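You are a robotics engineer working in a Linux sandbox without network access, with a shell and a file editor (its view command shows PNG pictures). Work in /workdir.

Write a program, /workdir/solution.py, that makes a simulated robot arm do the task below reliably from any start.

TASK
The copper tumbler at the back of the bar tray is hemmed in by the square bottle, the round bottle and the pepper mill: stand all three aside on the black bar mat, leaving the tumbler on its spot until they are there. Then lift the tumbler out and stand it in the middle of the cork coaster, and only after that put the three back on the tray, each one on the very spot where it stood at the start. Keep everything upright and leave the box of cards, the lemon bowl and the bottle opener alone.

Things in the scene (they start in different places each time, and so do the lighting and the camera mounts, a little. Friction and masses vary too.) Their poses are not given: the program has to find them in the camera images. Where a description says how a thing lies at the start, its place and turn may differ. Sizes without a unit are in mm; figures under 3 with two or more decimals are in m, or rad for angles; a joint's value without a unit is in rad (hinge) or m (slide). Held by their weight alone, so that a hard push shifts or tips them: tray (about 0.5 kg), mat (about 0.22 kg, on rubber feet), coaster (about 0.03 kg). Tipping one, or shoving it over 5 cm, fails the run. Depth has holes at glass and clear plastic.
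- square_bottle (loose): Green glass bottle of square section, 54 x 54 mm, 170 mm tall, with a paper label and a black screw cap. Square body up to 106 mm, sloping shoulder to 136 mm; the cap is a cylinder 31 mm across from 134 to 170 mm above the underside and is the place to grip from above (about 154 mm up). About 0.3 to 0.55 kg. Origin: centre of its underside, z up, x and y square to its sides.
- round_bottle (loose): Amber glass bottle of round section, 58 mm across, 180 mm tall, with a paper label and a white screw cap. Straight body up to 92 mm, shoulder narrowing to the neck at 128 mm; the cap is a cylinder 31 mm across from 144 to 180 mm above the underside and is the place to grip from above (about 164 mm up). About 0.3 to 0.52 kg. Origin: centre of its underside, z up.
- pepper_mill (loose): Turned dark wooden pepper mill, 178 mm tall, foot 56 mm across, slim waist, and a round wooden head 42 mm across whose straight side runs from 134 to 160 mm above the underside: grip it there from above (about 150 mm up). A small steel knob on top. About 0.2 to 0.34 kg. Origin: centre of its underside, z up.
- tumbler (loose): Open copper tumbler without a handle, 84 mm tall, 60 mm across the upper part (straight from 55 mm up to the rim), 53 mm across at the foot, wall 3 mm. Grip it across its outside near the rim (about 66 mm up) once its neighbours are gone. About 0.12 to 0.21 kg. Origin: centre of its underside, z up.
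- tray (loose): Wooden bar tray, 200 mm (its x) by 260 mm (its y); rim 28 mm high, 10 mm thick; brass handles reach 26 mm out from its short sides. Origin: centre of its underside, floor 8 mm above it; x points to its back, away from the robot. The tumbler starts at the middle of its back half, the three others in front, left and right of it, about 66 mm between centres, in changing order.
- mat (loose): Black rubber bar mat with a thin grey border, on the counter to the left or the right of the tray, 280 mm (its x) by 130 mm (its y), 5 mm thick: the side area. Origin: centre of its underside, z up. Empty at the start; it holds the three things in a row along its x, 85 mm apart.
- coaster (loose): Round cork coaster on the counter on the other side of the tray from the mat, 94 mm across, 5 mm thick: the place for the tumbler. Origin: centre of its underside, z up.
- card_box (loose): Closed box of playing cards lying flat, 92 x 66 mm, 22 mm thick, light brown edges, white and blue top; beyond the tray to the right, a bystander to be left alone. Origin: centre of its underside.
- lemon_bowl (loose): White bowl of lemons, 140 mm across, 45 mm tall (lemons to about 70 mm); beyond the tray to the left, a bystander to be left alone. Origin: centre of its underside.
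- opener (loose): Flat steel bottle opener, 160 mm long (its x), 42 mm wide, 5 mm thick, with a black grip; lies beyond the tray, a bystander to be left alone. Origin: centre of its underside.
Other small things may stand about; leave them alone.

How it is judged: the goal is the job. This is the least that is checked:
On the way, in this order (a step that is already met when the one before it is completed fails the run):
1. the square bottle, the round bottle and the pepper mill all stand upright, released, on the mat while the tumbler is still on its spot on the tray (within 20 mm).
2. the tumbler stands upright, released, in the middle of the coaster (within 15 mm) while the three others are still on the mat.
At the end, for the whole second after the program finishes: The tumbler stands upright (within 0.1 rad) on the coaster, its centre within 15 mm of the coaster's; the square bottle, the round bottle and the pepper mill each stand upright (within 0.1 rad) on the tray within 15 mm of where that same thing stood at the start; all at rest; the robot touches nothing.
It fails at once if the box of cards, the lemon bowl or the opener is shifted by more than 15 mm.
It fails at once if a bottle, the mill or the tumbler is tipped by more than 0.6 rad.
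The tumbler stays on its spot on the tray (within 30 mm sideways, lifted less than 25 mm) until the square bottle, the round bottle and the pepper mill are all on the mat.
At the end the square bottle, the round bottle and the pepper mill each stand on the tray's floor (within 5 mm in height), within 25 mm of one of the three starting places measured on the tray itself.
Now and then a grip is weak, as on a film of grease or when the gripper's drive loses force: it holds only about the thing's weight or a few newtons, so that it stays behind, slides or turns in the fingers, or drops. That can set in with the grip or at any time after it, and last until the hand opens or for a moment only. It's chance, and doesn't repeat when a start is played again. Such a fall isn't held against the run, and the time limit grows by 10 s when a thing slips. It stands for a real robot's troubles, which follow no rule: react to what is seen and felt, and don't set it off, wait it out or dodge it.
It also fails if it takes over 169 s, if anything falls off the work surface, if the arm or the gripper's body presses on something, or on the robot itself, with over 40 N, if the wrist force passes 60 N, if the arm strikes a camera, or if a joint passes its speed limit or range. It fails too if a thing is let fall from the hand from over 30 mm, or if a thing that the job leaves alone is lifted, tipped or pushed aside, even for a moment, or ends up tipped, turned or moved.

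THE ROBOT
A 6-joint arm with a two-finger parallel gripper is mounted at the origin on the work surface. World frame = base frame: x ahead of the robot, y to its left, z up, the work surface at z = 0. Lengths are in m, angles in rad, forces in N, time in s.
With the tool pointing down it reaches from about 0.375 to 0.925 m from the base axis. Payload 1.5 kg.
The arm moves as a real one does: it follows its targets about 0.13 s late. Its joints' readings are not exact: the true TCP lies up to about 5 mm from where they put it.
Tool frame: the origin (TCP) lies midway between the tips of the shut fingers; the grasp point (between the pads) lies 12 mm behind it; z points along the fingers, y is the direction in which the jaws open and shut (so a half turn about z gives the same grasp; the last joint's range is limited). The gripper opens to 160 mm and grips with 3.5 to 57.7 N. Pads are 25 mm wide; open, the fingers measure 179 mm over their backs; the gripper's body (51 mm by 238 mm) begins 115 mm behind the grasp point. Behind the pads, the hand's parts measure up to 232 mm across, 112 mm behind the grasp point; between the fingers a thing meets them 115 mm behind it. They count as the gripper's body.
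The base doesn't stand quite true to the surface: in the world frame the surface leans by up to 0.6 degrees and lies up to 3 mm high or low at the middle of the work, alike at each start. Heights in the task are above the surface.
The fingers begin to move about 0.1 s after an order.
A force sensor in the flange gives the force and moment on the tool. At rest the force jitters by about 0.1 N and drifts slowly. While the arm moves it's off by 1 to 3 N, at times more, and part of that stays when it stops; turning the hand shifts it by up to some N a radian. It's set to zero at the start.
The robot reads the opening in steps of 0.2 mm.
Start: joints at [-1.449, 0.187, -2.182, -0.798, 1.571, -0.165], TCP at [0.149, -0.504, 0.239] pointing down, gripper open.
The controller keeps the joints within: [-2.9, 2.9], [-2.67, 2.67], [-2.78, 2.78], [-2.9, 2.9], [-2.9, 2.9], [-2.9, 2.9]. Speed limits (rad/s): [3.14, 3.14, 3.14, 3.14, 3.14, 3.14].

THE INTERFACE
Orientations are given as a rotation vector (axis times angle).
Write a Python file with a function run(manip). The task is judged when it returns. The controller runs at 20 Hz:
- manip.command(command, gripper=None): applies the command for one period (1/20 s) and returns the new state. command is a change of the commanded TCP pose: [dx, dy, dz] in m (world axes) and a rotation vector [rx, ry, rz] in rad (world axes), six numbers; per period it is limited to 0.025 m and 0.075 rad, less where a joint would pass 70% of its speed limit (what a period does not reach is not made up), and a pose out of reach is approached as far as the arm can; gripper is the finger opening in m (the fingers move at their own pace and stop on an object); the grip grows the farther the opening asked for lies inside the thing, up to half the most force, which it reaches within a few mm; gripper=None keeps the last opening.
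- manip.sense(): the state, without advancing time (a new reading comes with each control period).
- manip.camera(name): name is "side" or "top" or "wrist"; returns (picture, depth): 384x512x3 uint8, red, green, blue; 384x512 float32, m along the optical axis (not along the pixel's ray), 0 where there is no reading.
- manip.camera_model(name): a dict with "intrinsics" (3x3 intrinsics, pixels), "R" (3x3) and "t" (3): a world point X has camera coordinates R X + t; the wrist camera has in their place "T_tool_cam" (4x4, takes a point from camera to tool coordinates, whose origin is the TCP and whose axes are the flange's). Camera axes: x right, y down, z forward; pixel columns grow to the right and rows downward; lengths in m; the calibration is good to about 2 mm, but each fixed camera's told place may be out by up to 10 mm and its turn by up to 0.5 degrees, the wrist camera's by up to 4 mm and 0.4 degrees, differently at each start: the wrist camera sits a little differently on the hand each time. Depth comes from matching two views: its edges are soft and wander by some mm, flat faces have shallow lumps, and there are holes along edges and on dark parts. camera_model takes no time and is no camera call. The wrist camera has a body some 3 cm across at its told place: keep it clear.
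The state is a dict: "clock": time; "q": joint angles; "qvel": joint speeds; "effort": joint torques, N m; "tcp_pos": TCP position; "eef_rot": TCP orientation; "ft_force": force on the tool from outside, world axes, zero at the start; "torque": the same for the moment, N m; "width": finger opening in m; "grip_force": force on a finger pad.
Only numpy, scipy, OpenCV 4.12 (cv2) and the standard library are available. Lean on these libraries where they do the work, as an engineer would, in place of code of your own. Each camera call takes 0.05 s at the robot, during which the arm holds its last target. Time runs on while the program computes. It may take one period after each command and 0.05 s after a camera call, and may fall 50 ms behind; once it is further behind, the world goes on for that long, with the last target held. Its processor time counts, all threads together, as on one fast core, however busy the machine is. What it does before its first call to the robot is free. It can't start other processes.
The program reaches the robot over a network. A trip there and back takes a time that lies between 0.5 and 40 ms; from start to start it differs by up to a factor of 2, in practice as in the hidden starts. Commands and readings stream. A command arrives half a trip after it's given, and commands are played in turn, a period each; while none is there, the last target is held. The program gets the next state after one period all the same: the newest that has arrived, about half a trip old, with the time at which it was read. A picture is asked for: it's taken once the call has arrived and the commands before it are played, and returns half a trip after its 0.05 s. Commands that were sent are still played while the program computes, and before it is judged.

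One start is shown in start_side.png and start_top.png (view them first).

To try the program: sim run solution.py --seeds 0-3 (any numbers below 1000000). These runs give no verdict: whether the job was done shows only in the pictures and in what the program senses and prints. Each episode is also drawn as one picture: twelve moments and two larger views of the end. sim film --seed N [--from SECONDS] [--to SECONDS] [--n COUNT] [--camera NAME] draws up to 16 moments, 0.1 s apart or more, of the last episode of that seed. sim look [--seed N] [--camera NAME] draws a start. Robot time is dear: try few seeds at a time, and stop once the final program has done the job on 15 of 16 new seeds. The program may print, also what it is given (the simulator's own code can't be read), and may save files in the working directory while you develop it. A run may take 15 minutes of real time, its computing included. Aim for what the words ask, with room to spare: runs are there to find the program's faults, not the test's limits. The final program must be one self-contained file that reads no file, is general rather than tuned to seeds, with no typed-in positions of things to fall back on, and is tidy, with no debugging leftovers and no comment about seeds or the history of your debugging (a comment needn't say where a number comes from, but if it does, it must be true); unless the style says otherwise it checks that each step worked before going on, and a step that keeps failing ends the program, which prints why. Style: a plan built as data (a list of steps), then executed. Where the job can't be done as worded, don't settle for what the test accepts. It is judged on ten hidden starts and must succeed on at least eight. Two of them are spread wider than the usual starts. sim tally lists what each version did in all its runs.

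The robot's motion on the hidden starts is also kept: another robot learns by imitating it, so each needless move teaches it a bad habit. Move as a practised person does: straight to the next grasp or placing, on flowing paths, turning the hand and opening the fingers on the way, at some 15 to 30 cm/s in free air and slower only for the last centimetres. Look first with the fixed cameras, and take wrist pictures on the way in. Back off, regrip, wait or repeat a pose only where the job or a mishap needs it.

View /workdir/start_side.png

View /workdir/start_top.png

```bash
cd /workdir; ls -la; sim --help; sim run --help; sim look --help; sim film --help; nproc; python3 -c "import numpy,scipy,cv2;print(numpy.__version__,scipy.__version__,cv2.__version__)"
```

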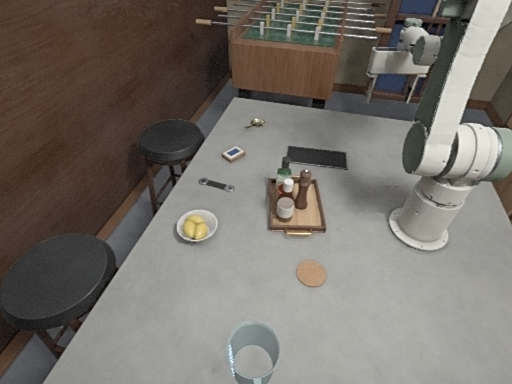

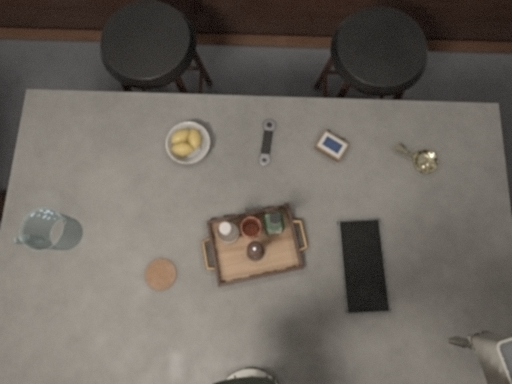

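```text
total 504
drwxr-xr-x  3 agent agent   4096 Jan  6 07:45 .
drwxr-xr-x 23 root  root    4096 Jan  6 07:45 ..
drwxr-xr-x  2 agent agent   4096 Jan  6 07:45 pics
-rw-r--r--  1 agent agent 268609 Jan  1  1970 start_side.png
-rw-r--r--  1 agent agent 229887 Jan  1  1970 start_top.png
usage: sim [-h] {run,look,film,tally} ...

positional arguments:
  {run,look,film,tally}

options:
  -h, --help            show this help message and exit
usage: sim run [-h] [--seeds SEEDS] [--film] program

positional arguments:
  program

options:
  -h, --help     show this help message and exit
  --seeds SEEDS
  --film
usage: sim look [-h] [--seed SEED] [--camera CAMERA]

options:
  -h, --help       show this help message and exit
  --seed SEED
  --camera CAMERA
usage: sim film [-h] [--seed SEED] [--from START] [--to STOP] [--n N]
                [--camera CAMERA]

options:
  -h, --help       show this help message and exit
  --seed SEED
  --from START
  --to STOP
  --n N
  --camera CAMERA
4
2.3.5 1.16.1 4.12.0
```

```bash
cd /workdir; mkdir -p dev data; cat > dev/probe.py <<'E'
import numpy as np, pickle, time, os
def run(manip):
    d={}
    s=manip.sense(); print(s)
    for c in ("top","side","wrist"):
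        d[c]=manip.camera(c); d[c+"_m"]=manip.camera_model(c); print(c,d[c+"_m"])
    d["s"]=s
    print(manip.sense()["clock"])
    pickle.dump(d,open("/workdir/data/p_%d.pkl"%(time.time()*1000),"wb"))
E
sim run dev/probe.py --seeds 0-1; ls data pics
```

```text
seed 0: ran (1.47 s)
  peaks (forces smoothed over 0.04 s; joint_speed as a share of its limit): {'wrist_N': 0.04, 'joint_speed': 0.0}
  printed:
    {'clock': 0.0, 'q': array([-1.44917279,  0.19255437, -2.18157413, -0.7919302 ,  1.57091337,
           -0.16520454]), 'qvel': array([ 5.22850411e-04, -3.44164093e-04, -1.49504127e-03, -2.70769641e-04,
           -1.20625505e-03, -7.74994033e-05]), 'effort': array([-9.93866850e-02, -3.22350447e+01,  2.13967213e+01, -4.95751074e+00,
           -2.51528044e-02,  4.82058164e-03]), 'tcp_pos': array([ 0.14828393, -0.50135496,  0.23442509]), 'eef_rot': array([-2.50944974,  1.87614724,  0.01222026]), 'ft_force': array([0., 0., 0.]), 'torque': array([-4.24221577e-05, -5.96893312e-04,  3.61066972e-04]), 'grip_force': 0.0, 'width': 0.15990900000000002}
    top {'intrinsics': array([[379.31263041,   0.        , 258.39195198],
           [  0.        , 379.31263041, 184.77017098],
           [  0.        ,   0.        ,   1.        ]]), 'R': array([[-2.71892612e-02, -9.99630245e-01,  3.42184161e-04],
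           [-9.73556697e-01,  2.64024031e-02, -2.26914676e-01],
           [ 2.26821739e-01, -6.50277807e-03, -9.73914582e-01]]), 't': array([0.00661208, 0.60849219, 1.04023948])}
    side {'intrinsics': array([[295.32513359,   0.        , 252.76601197],
           [  0.        , 295.32513359, 189.61109207],
           [  0.        ,   0.        ,   1.        ]]), 'R': array([[-0.97408365, -0.22583911,  0.01255916],
           [-0.16148731,  0.65549711, -0.73772989],
           [ 0.15837577, -0.72063877, -0.67497917]]), 't': array([0.59603685, 0.1262499 , 1.06180113])}
    wrist {'intrinsics': array([[312.46180117,   0.        , 254.56866955],
           [  0.        , 312.46180117, 195.91328878],
           [  0.        ,   0.        ,   1.        ]]), 'T_tool_cam': array([[ 1.49241759e-04, -9.64591293e-01, -2.63749150e-01,
             8.42779984e-02],
           [ 9.99999504e-01, -1.15706981e-04,  9.89014112e-04,
             1.35479977e-02],
           [-9.84512019e-04, -2.63749167e-01,  9.64590798e-01,
            -2.00361313e-01],
           [ 0.00000000e+00,  0.00000000e+00,  0.00000000e+00,
             1.00000000e+00]])}
    0.175
seed 1: ran (1.48 s)
  peaks (forces smoothed over 0.04 s; joint_speed as a share of its limit): {'wrist_N': 0.04, 'joint_speed': 0.0}
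  printed:
    {'clock': 0.0, 'q': array([-1.44917052,  0.19255645, -2.18157729, -0.79193246,  1.57091401,
           -0.16519854]), 'qvel': array([-0.00043757,  0.00033286, -0.0012902 ,  0.00024945,  0.00146629,
            0.00113433]), 'effort': array([-9.58996335e-02, -3.22561308e+01,  2.14046800e+01, -4.95512271e+00,
           -7.38356620e-03,  1.33629040e-02]), 'tcp_pos': array([ 0.14828509, -0.50135339,  0.2344231 ]), 'eef_rot': array([-2.50944417,  1.87615038,  0.01222281]), 'ft_force': array([0., 0., 0.]), 'torque': array([0.00691833, 0.00461196, 0.0026069 ]), 'grip_force': 0.0, 'width': 0.15990900000000002}
    top {'intrinsics': array([[379.31263041,   0.        , 258.39195198],
           [  0.        , 379.31263041, 184.77017098],
           [  0.        ,   0.        ,   1.        ]]), 'R': array([[-3.85641324e-02, -9.99209750e-01, -9.62722502e-03],
           [-9.71295651e-01,  3.97464703e-02, -2.34531398e-01],
           [ 2.34728708e-01,  3.06381901e-04, -9.72060873e-01]]), 't': array([0.03357522, 0.59825454, 1.05781618])}
    side {'intrinsics': array([[295.32513359,   0.        , 252.76601197],
           [  0.        , 295.32513359, 189.61109207],
           [  0.        ,   0.        ,   1.        ]]), 'R': array([[-0.98117563, -0.19213984, -0.01940801],
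           [-0.11642873,  0.66872665, -0.73433577],
           [ 0.15407381, -0.71825271, -0.67850888]]), 't': array([0.5997927 , 0.0947411 , 1.08471306])}
    wrist {'intrinsics': array([[312.46180117,   0.        , 254.56866955],
           [  0.        , 312.46180117, 195.91328878],
           [  0.        ,   0.        ,   1.        ]]), 'T_tool_cam': array([[ 1.49241759e-04, -9.64591293e-01, -2.63749150e-01,
             8.42773089e-02],
           [ 9.99999504e-01, -1.15706981e-04,  9.89014112e-04,
             1.35544807e-02],
           [-9.84512019e-04, -2.63749167e-01,  9.64590798e-01,
            -2.00359797e-01],
           [ 0.00000000e+00,  0.00000000e+00,  0.00000000e+00,
             1.00000000e+00]])}
    0.1833
2 run
data:
p_1799221622879.pkl
p_1799221622985.pkl

pics:
```

```bash
cd /workdir; sim run dev/probe.py --seeds 2-13 | grep seed; ls data pics; cat > dev/view.py <<'E'
import pickle,glob,cv2,numpy as np
fs=sorted(glob.glob('/workdir/data/p_*.pkl'))
ims=[pickle.load(open(f,'rb')) for f in fs]
rows=[np.hstack([d['top'][0] for d in ims[i:i+4]]) for i in range(0,12,4)]
cv2.imwrite('/workdir/pics/tops.png',np.vstack(rows)[...,::-1])
def cloud(d,c):
    z=d[c][1];m=d[c+'_m'];K=m['intrinsics']
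    v,u=np.mgrid[:384,:512]
    P=np.dstack([(u-K[0,2])/K[0,0]*z,(v-K[1,2])/K[1,1]*z,z])
    return (P-m['t'])@m['R']
out=[]
for c in('top','side'):
    d=ims[0];P=cloud(d,c)
    h=cv2.applyColorMap(np.clip((P[...,2]+.02)/.22*255,0,255).astype('u1'),cv2.COLORMAP_TURBO);h[d[c][1]==0]=0
    out.append(np.hstack([cv2.resize(a[110:330,120:400],None,fx=3.5,fy=3.5,interpolation=cv2.INTER_NEAREST) for a in (d[c][0][...,::-1],h)]))
cv2.imwrite('/workdir/pics/d.png',np.vstack(out))
E
python3 dev/view.py
```

View /workdir/pics/tops.png

View /workdir/pics/d.png

```text
seed 2: ran (1.49 s)
seed 3: ran (1.47 s)
seed 4: ran (1.48 s)
seed 5: ran (1.47 s)
seed 6: ran (1.47 s)
seed 7: ran (1.48 s)
seed 8: ran (1.47 s)
seed 9: ran (1.48 s)
seed 10: ran (1.49 s)
seed 11: ran (1.48 s)
seed 12: ran (1.47 s)
seed 13: ran (1.47 s)
data:
p_1799221622879.pkl
p_1799221622985.pkl
p_1799221642046.pkl
p_1799221642058.pkl
p_1799221642180.pkl
p_1799221642193.pkl
p_1799221646159.pkl
p_1799221646179.pkl
p_1799221646555.pkl
p_1799221646566.pkl
p_1799221650134.pkl
p_1799221650264.pkl
p_1799221650676.pkl
p_1799221650725.pkl

pics:
```

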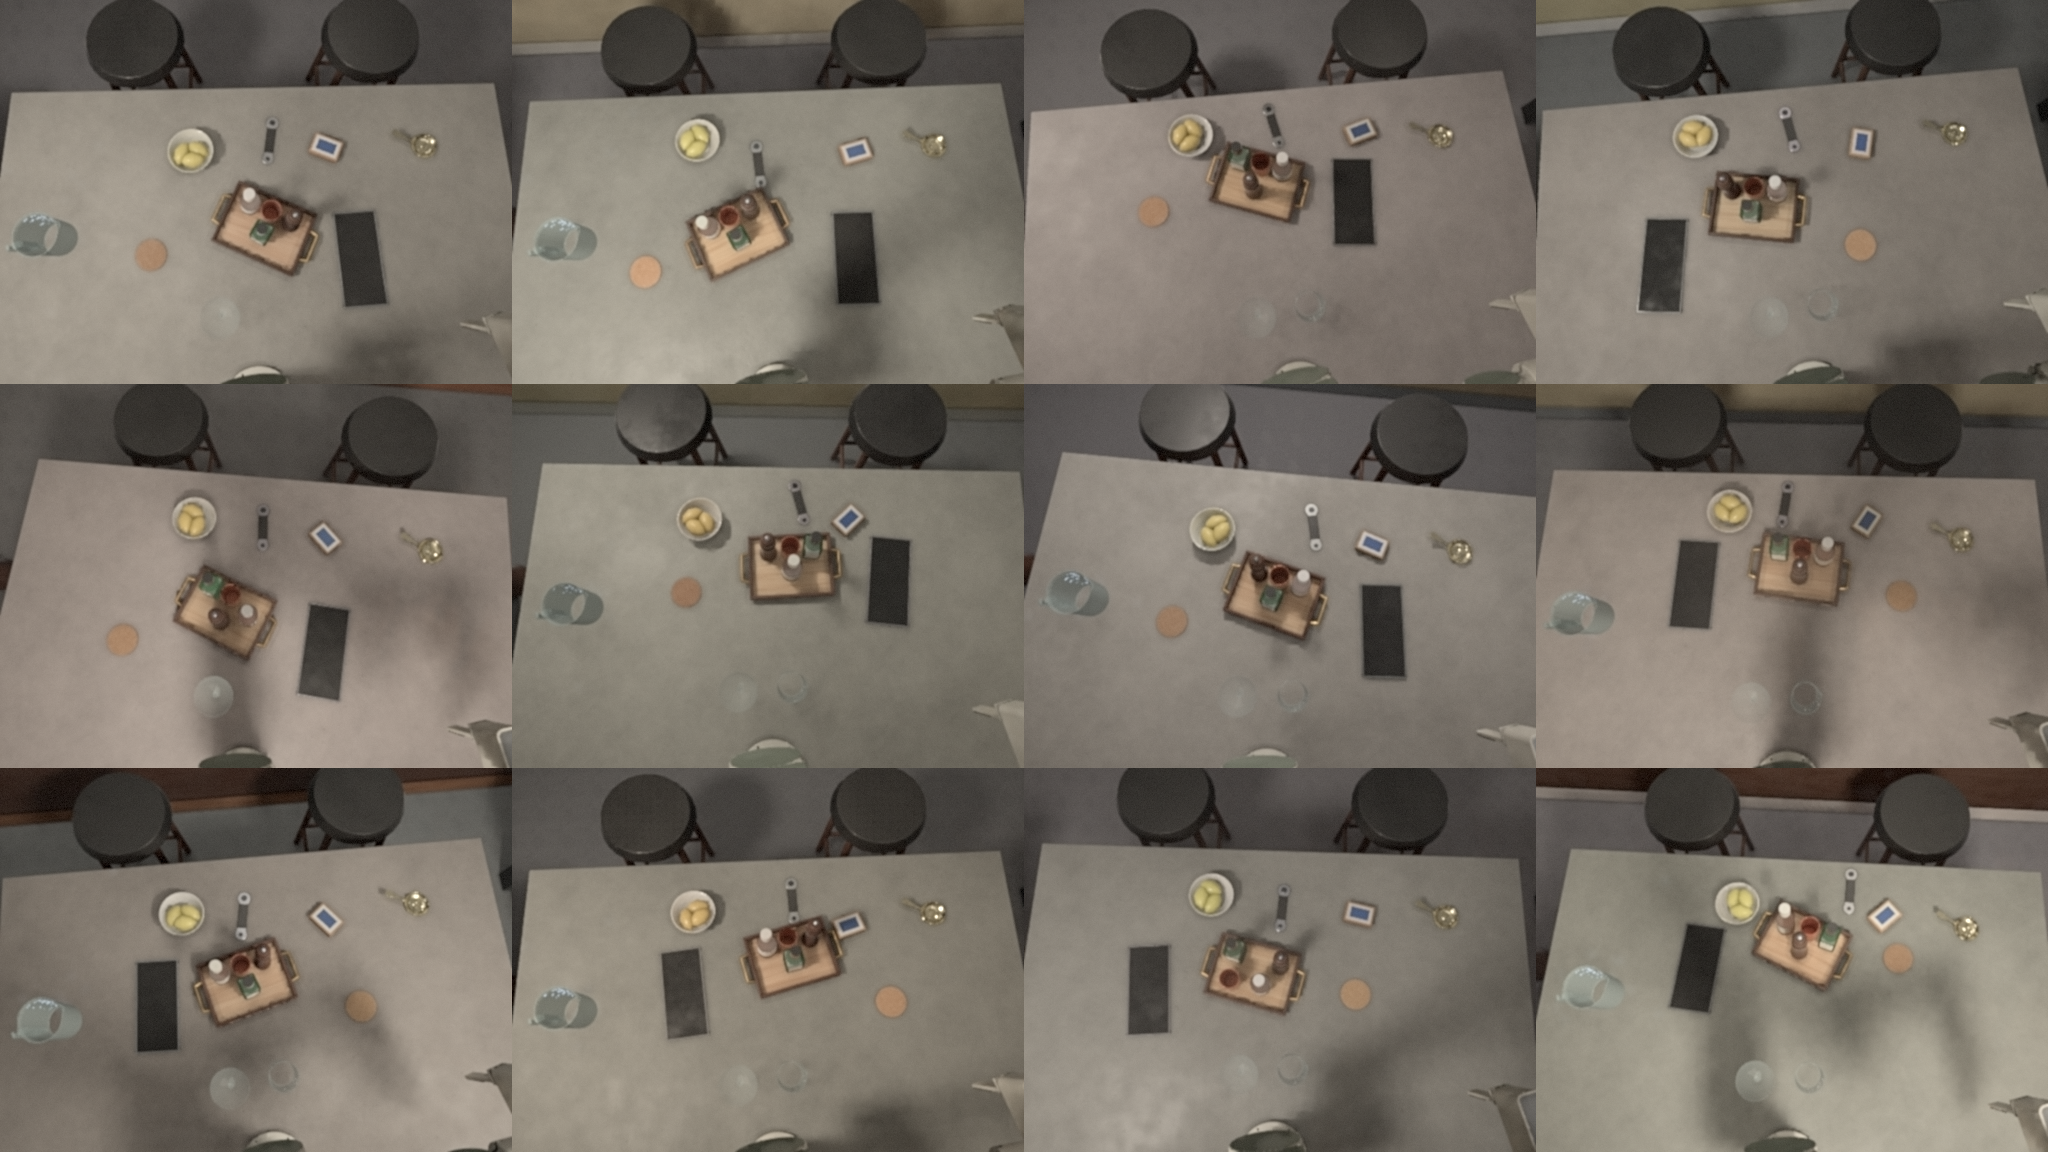

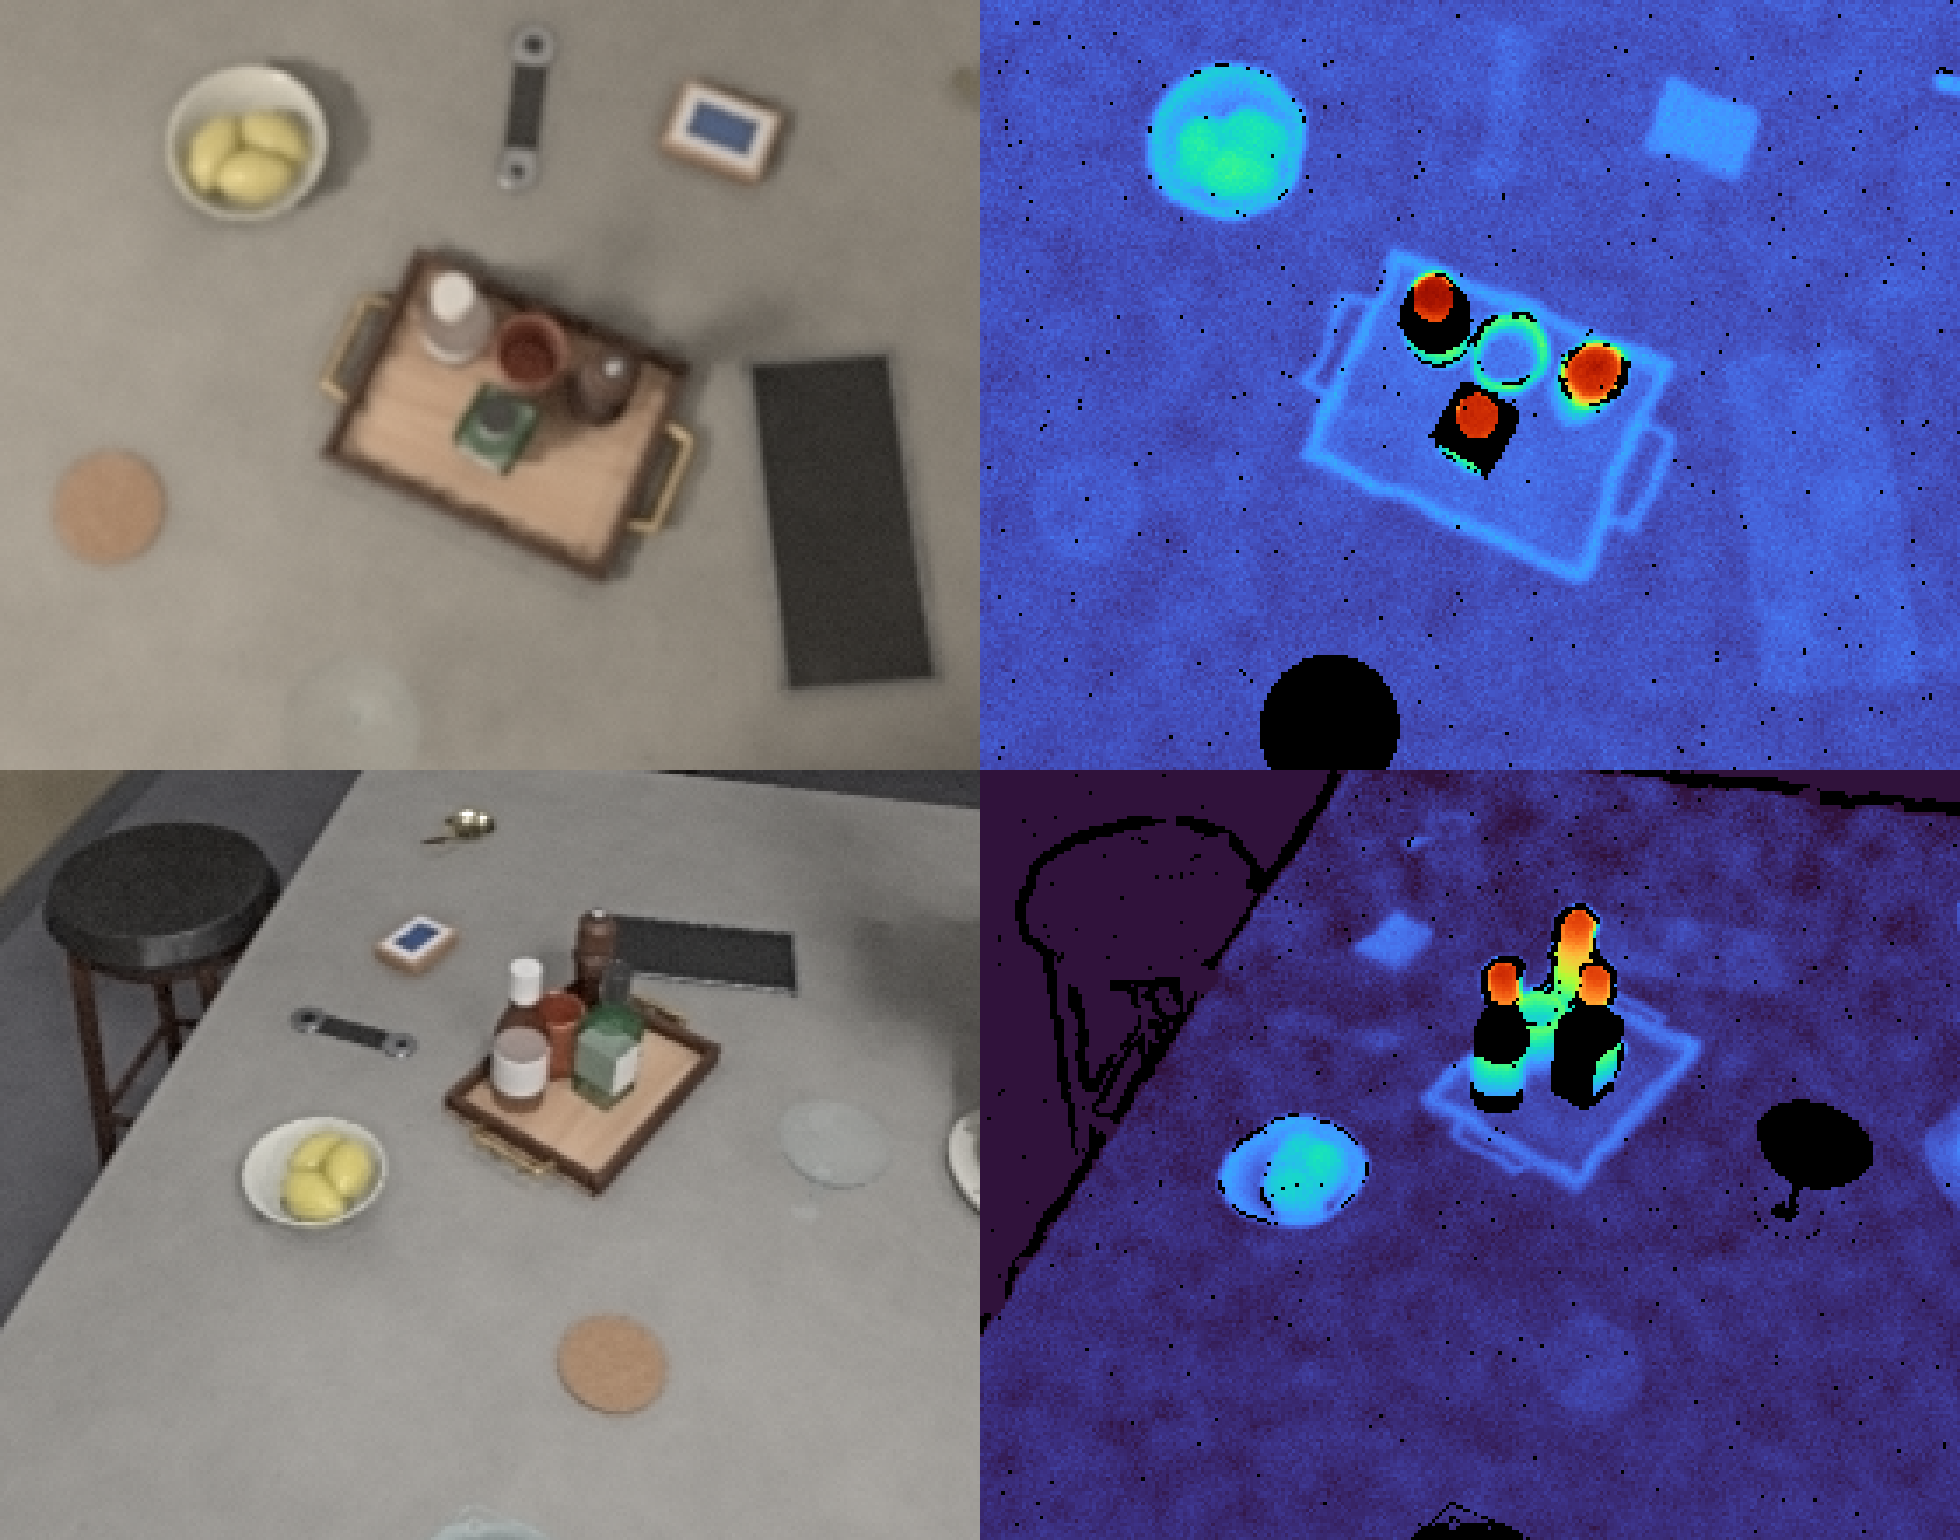

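```bash
cd /workdir; cat > dev/view2.py <<'E'
import pickle,glob,cv2,numpy as np
from scipy import ndimage as ni
fs=sorted(glob.glob('/workdir/data/p_*.pkl'))
ims=[pickle.load(open(f,'rb')) for f in fs]
def cloud(d,c):
    z=d[c][1];m=d[c+'_m'];K=m['intrinsics']
    v,u=np.mgrid[:384,:512]
    P=np.dstack([(u-K[0,2])/K[0,0]*z,(v-K[1,2])/K[1,1]*z,z])
    return (P-m['t'])@m['R']
for c,h in(('top',60),('side',60)):
  out=[]
  for d in ims:
    P=cloud(d,c)
    m=(P[...,2]>.13)&(P[...,2]<.2)&(P[...,0]>.35)&(P[...,0]<.9)&(abs(P[...,1])<.3)&(d[c][1]>0)
    v,u=np.median(np.argwhere(m),0).astype(int)+[15,0]
    if c=='top':print(np.median(P[m],0).round(3), -d[c+'_m']['R'].T@d[c+'_m']['t'],-d['side_m']['R'].T@d['side_m']['t'])
    out.append(cv2.resize(d[c][0][v-h:v+h,u-h:u+h,::-1],None,fx=3.3,fy=3.3,interpolation=cv2.INTER_CUBIC))
  out.append(out[0]*0)
  cv2.imwrite('/workdir/pics/z_%s.png'%c,np.vstack([np.hstack(out[i:i+5]) for i in(0,5,10)]))
cv2.imwrite('/workdir/pics/w.png',np.hstack([ims[3]['wrist'][0],ims[3]['side'][0],ims[5]['side'][0]])[...,::-1])
E
python3 dev/view2.py
```

View /workdir/pics/z_top.png

View /workdir/pics/w.png

```text
[ 0.499 -0.021  0.175] [ 0.35663249 -0.00269157  1.15117795] [0.43281395 0.81702705 0.80234625]
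[0.487 0.1   0.166] [0.33407701 0.00944608 1.16889443] [0.43240669 0.83098626 0.81720001]
[0.646 0.082 0.181] [0.34895663 0.02451883 1.17871188] [0.42965766 0.83745127 0.83962877]
[0.591 0.138 0.166] [0.34616182 0.01995427 1.15941987] [0.41318739 0.82730676 0.82476567]
[0.459 0.111 0.166] [ 0.33594377 -0.0042324   1.17058819] [0.44777029 0.80251162 0.83203136]
[ 0.642 -0.039  0.176] [0.36152017 0.00797    1.17890192] [0.41225681 0.84472356 0.80472455]
[0.566 0.045 0.173] [ 0.32995359 -0.0021413   1.15395822] [0.41326272 0.81506656 0.82511662]
[ 0.651 -0.025  0.173] [ 0.37152875 -0.00502835  1.16491343] [0.43123024 0.82139376 0.81873584]
[0.563 0.014 0.178] [0.36802234 0.01469393 1.16830226] [0.44605984 0.8165943  0.84383309]
[ 0.653 -0.078  0.17 ] [0.34901367 0.00969827 1.17564342] [0.44506119 0.83490774 0.82370186]
[0.551 0.041 0.169] [ 0.37319934 -0.00392789  1.18026004] [0.44931303 0.83944775 0.84402356]
[0.638 0.    0.172] [ 3.40863890e-01 -4.52512043e-05  1.18115547e+00] [0.44070936 0.8147084  0.84931092]
[0.566 0.125 0.172] [0.35367133 0.01523304 1.1625001 ] [0.41421347 0.83831842 0.83770651]
[0.571 0.046 0.178] [0.3703254  0.00671822 1.17903596] [0.41913549 0.82365779 0.83651248]
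```

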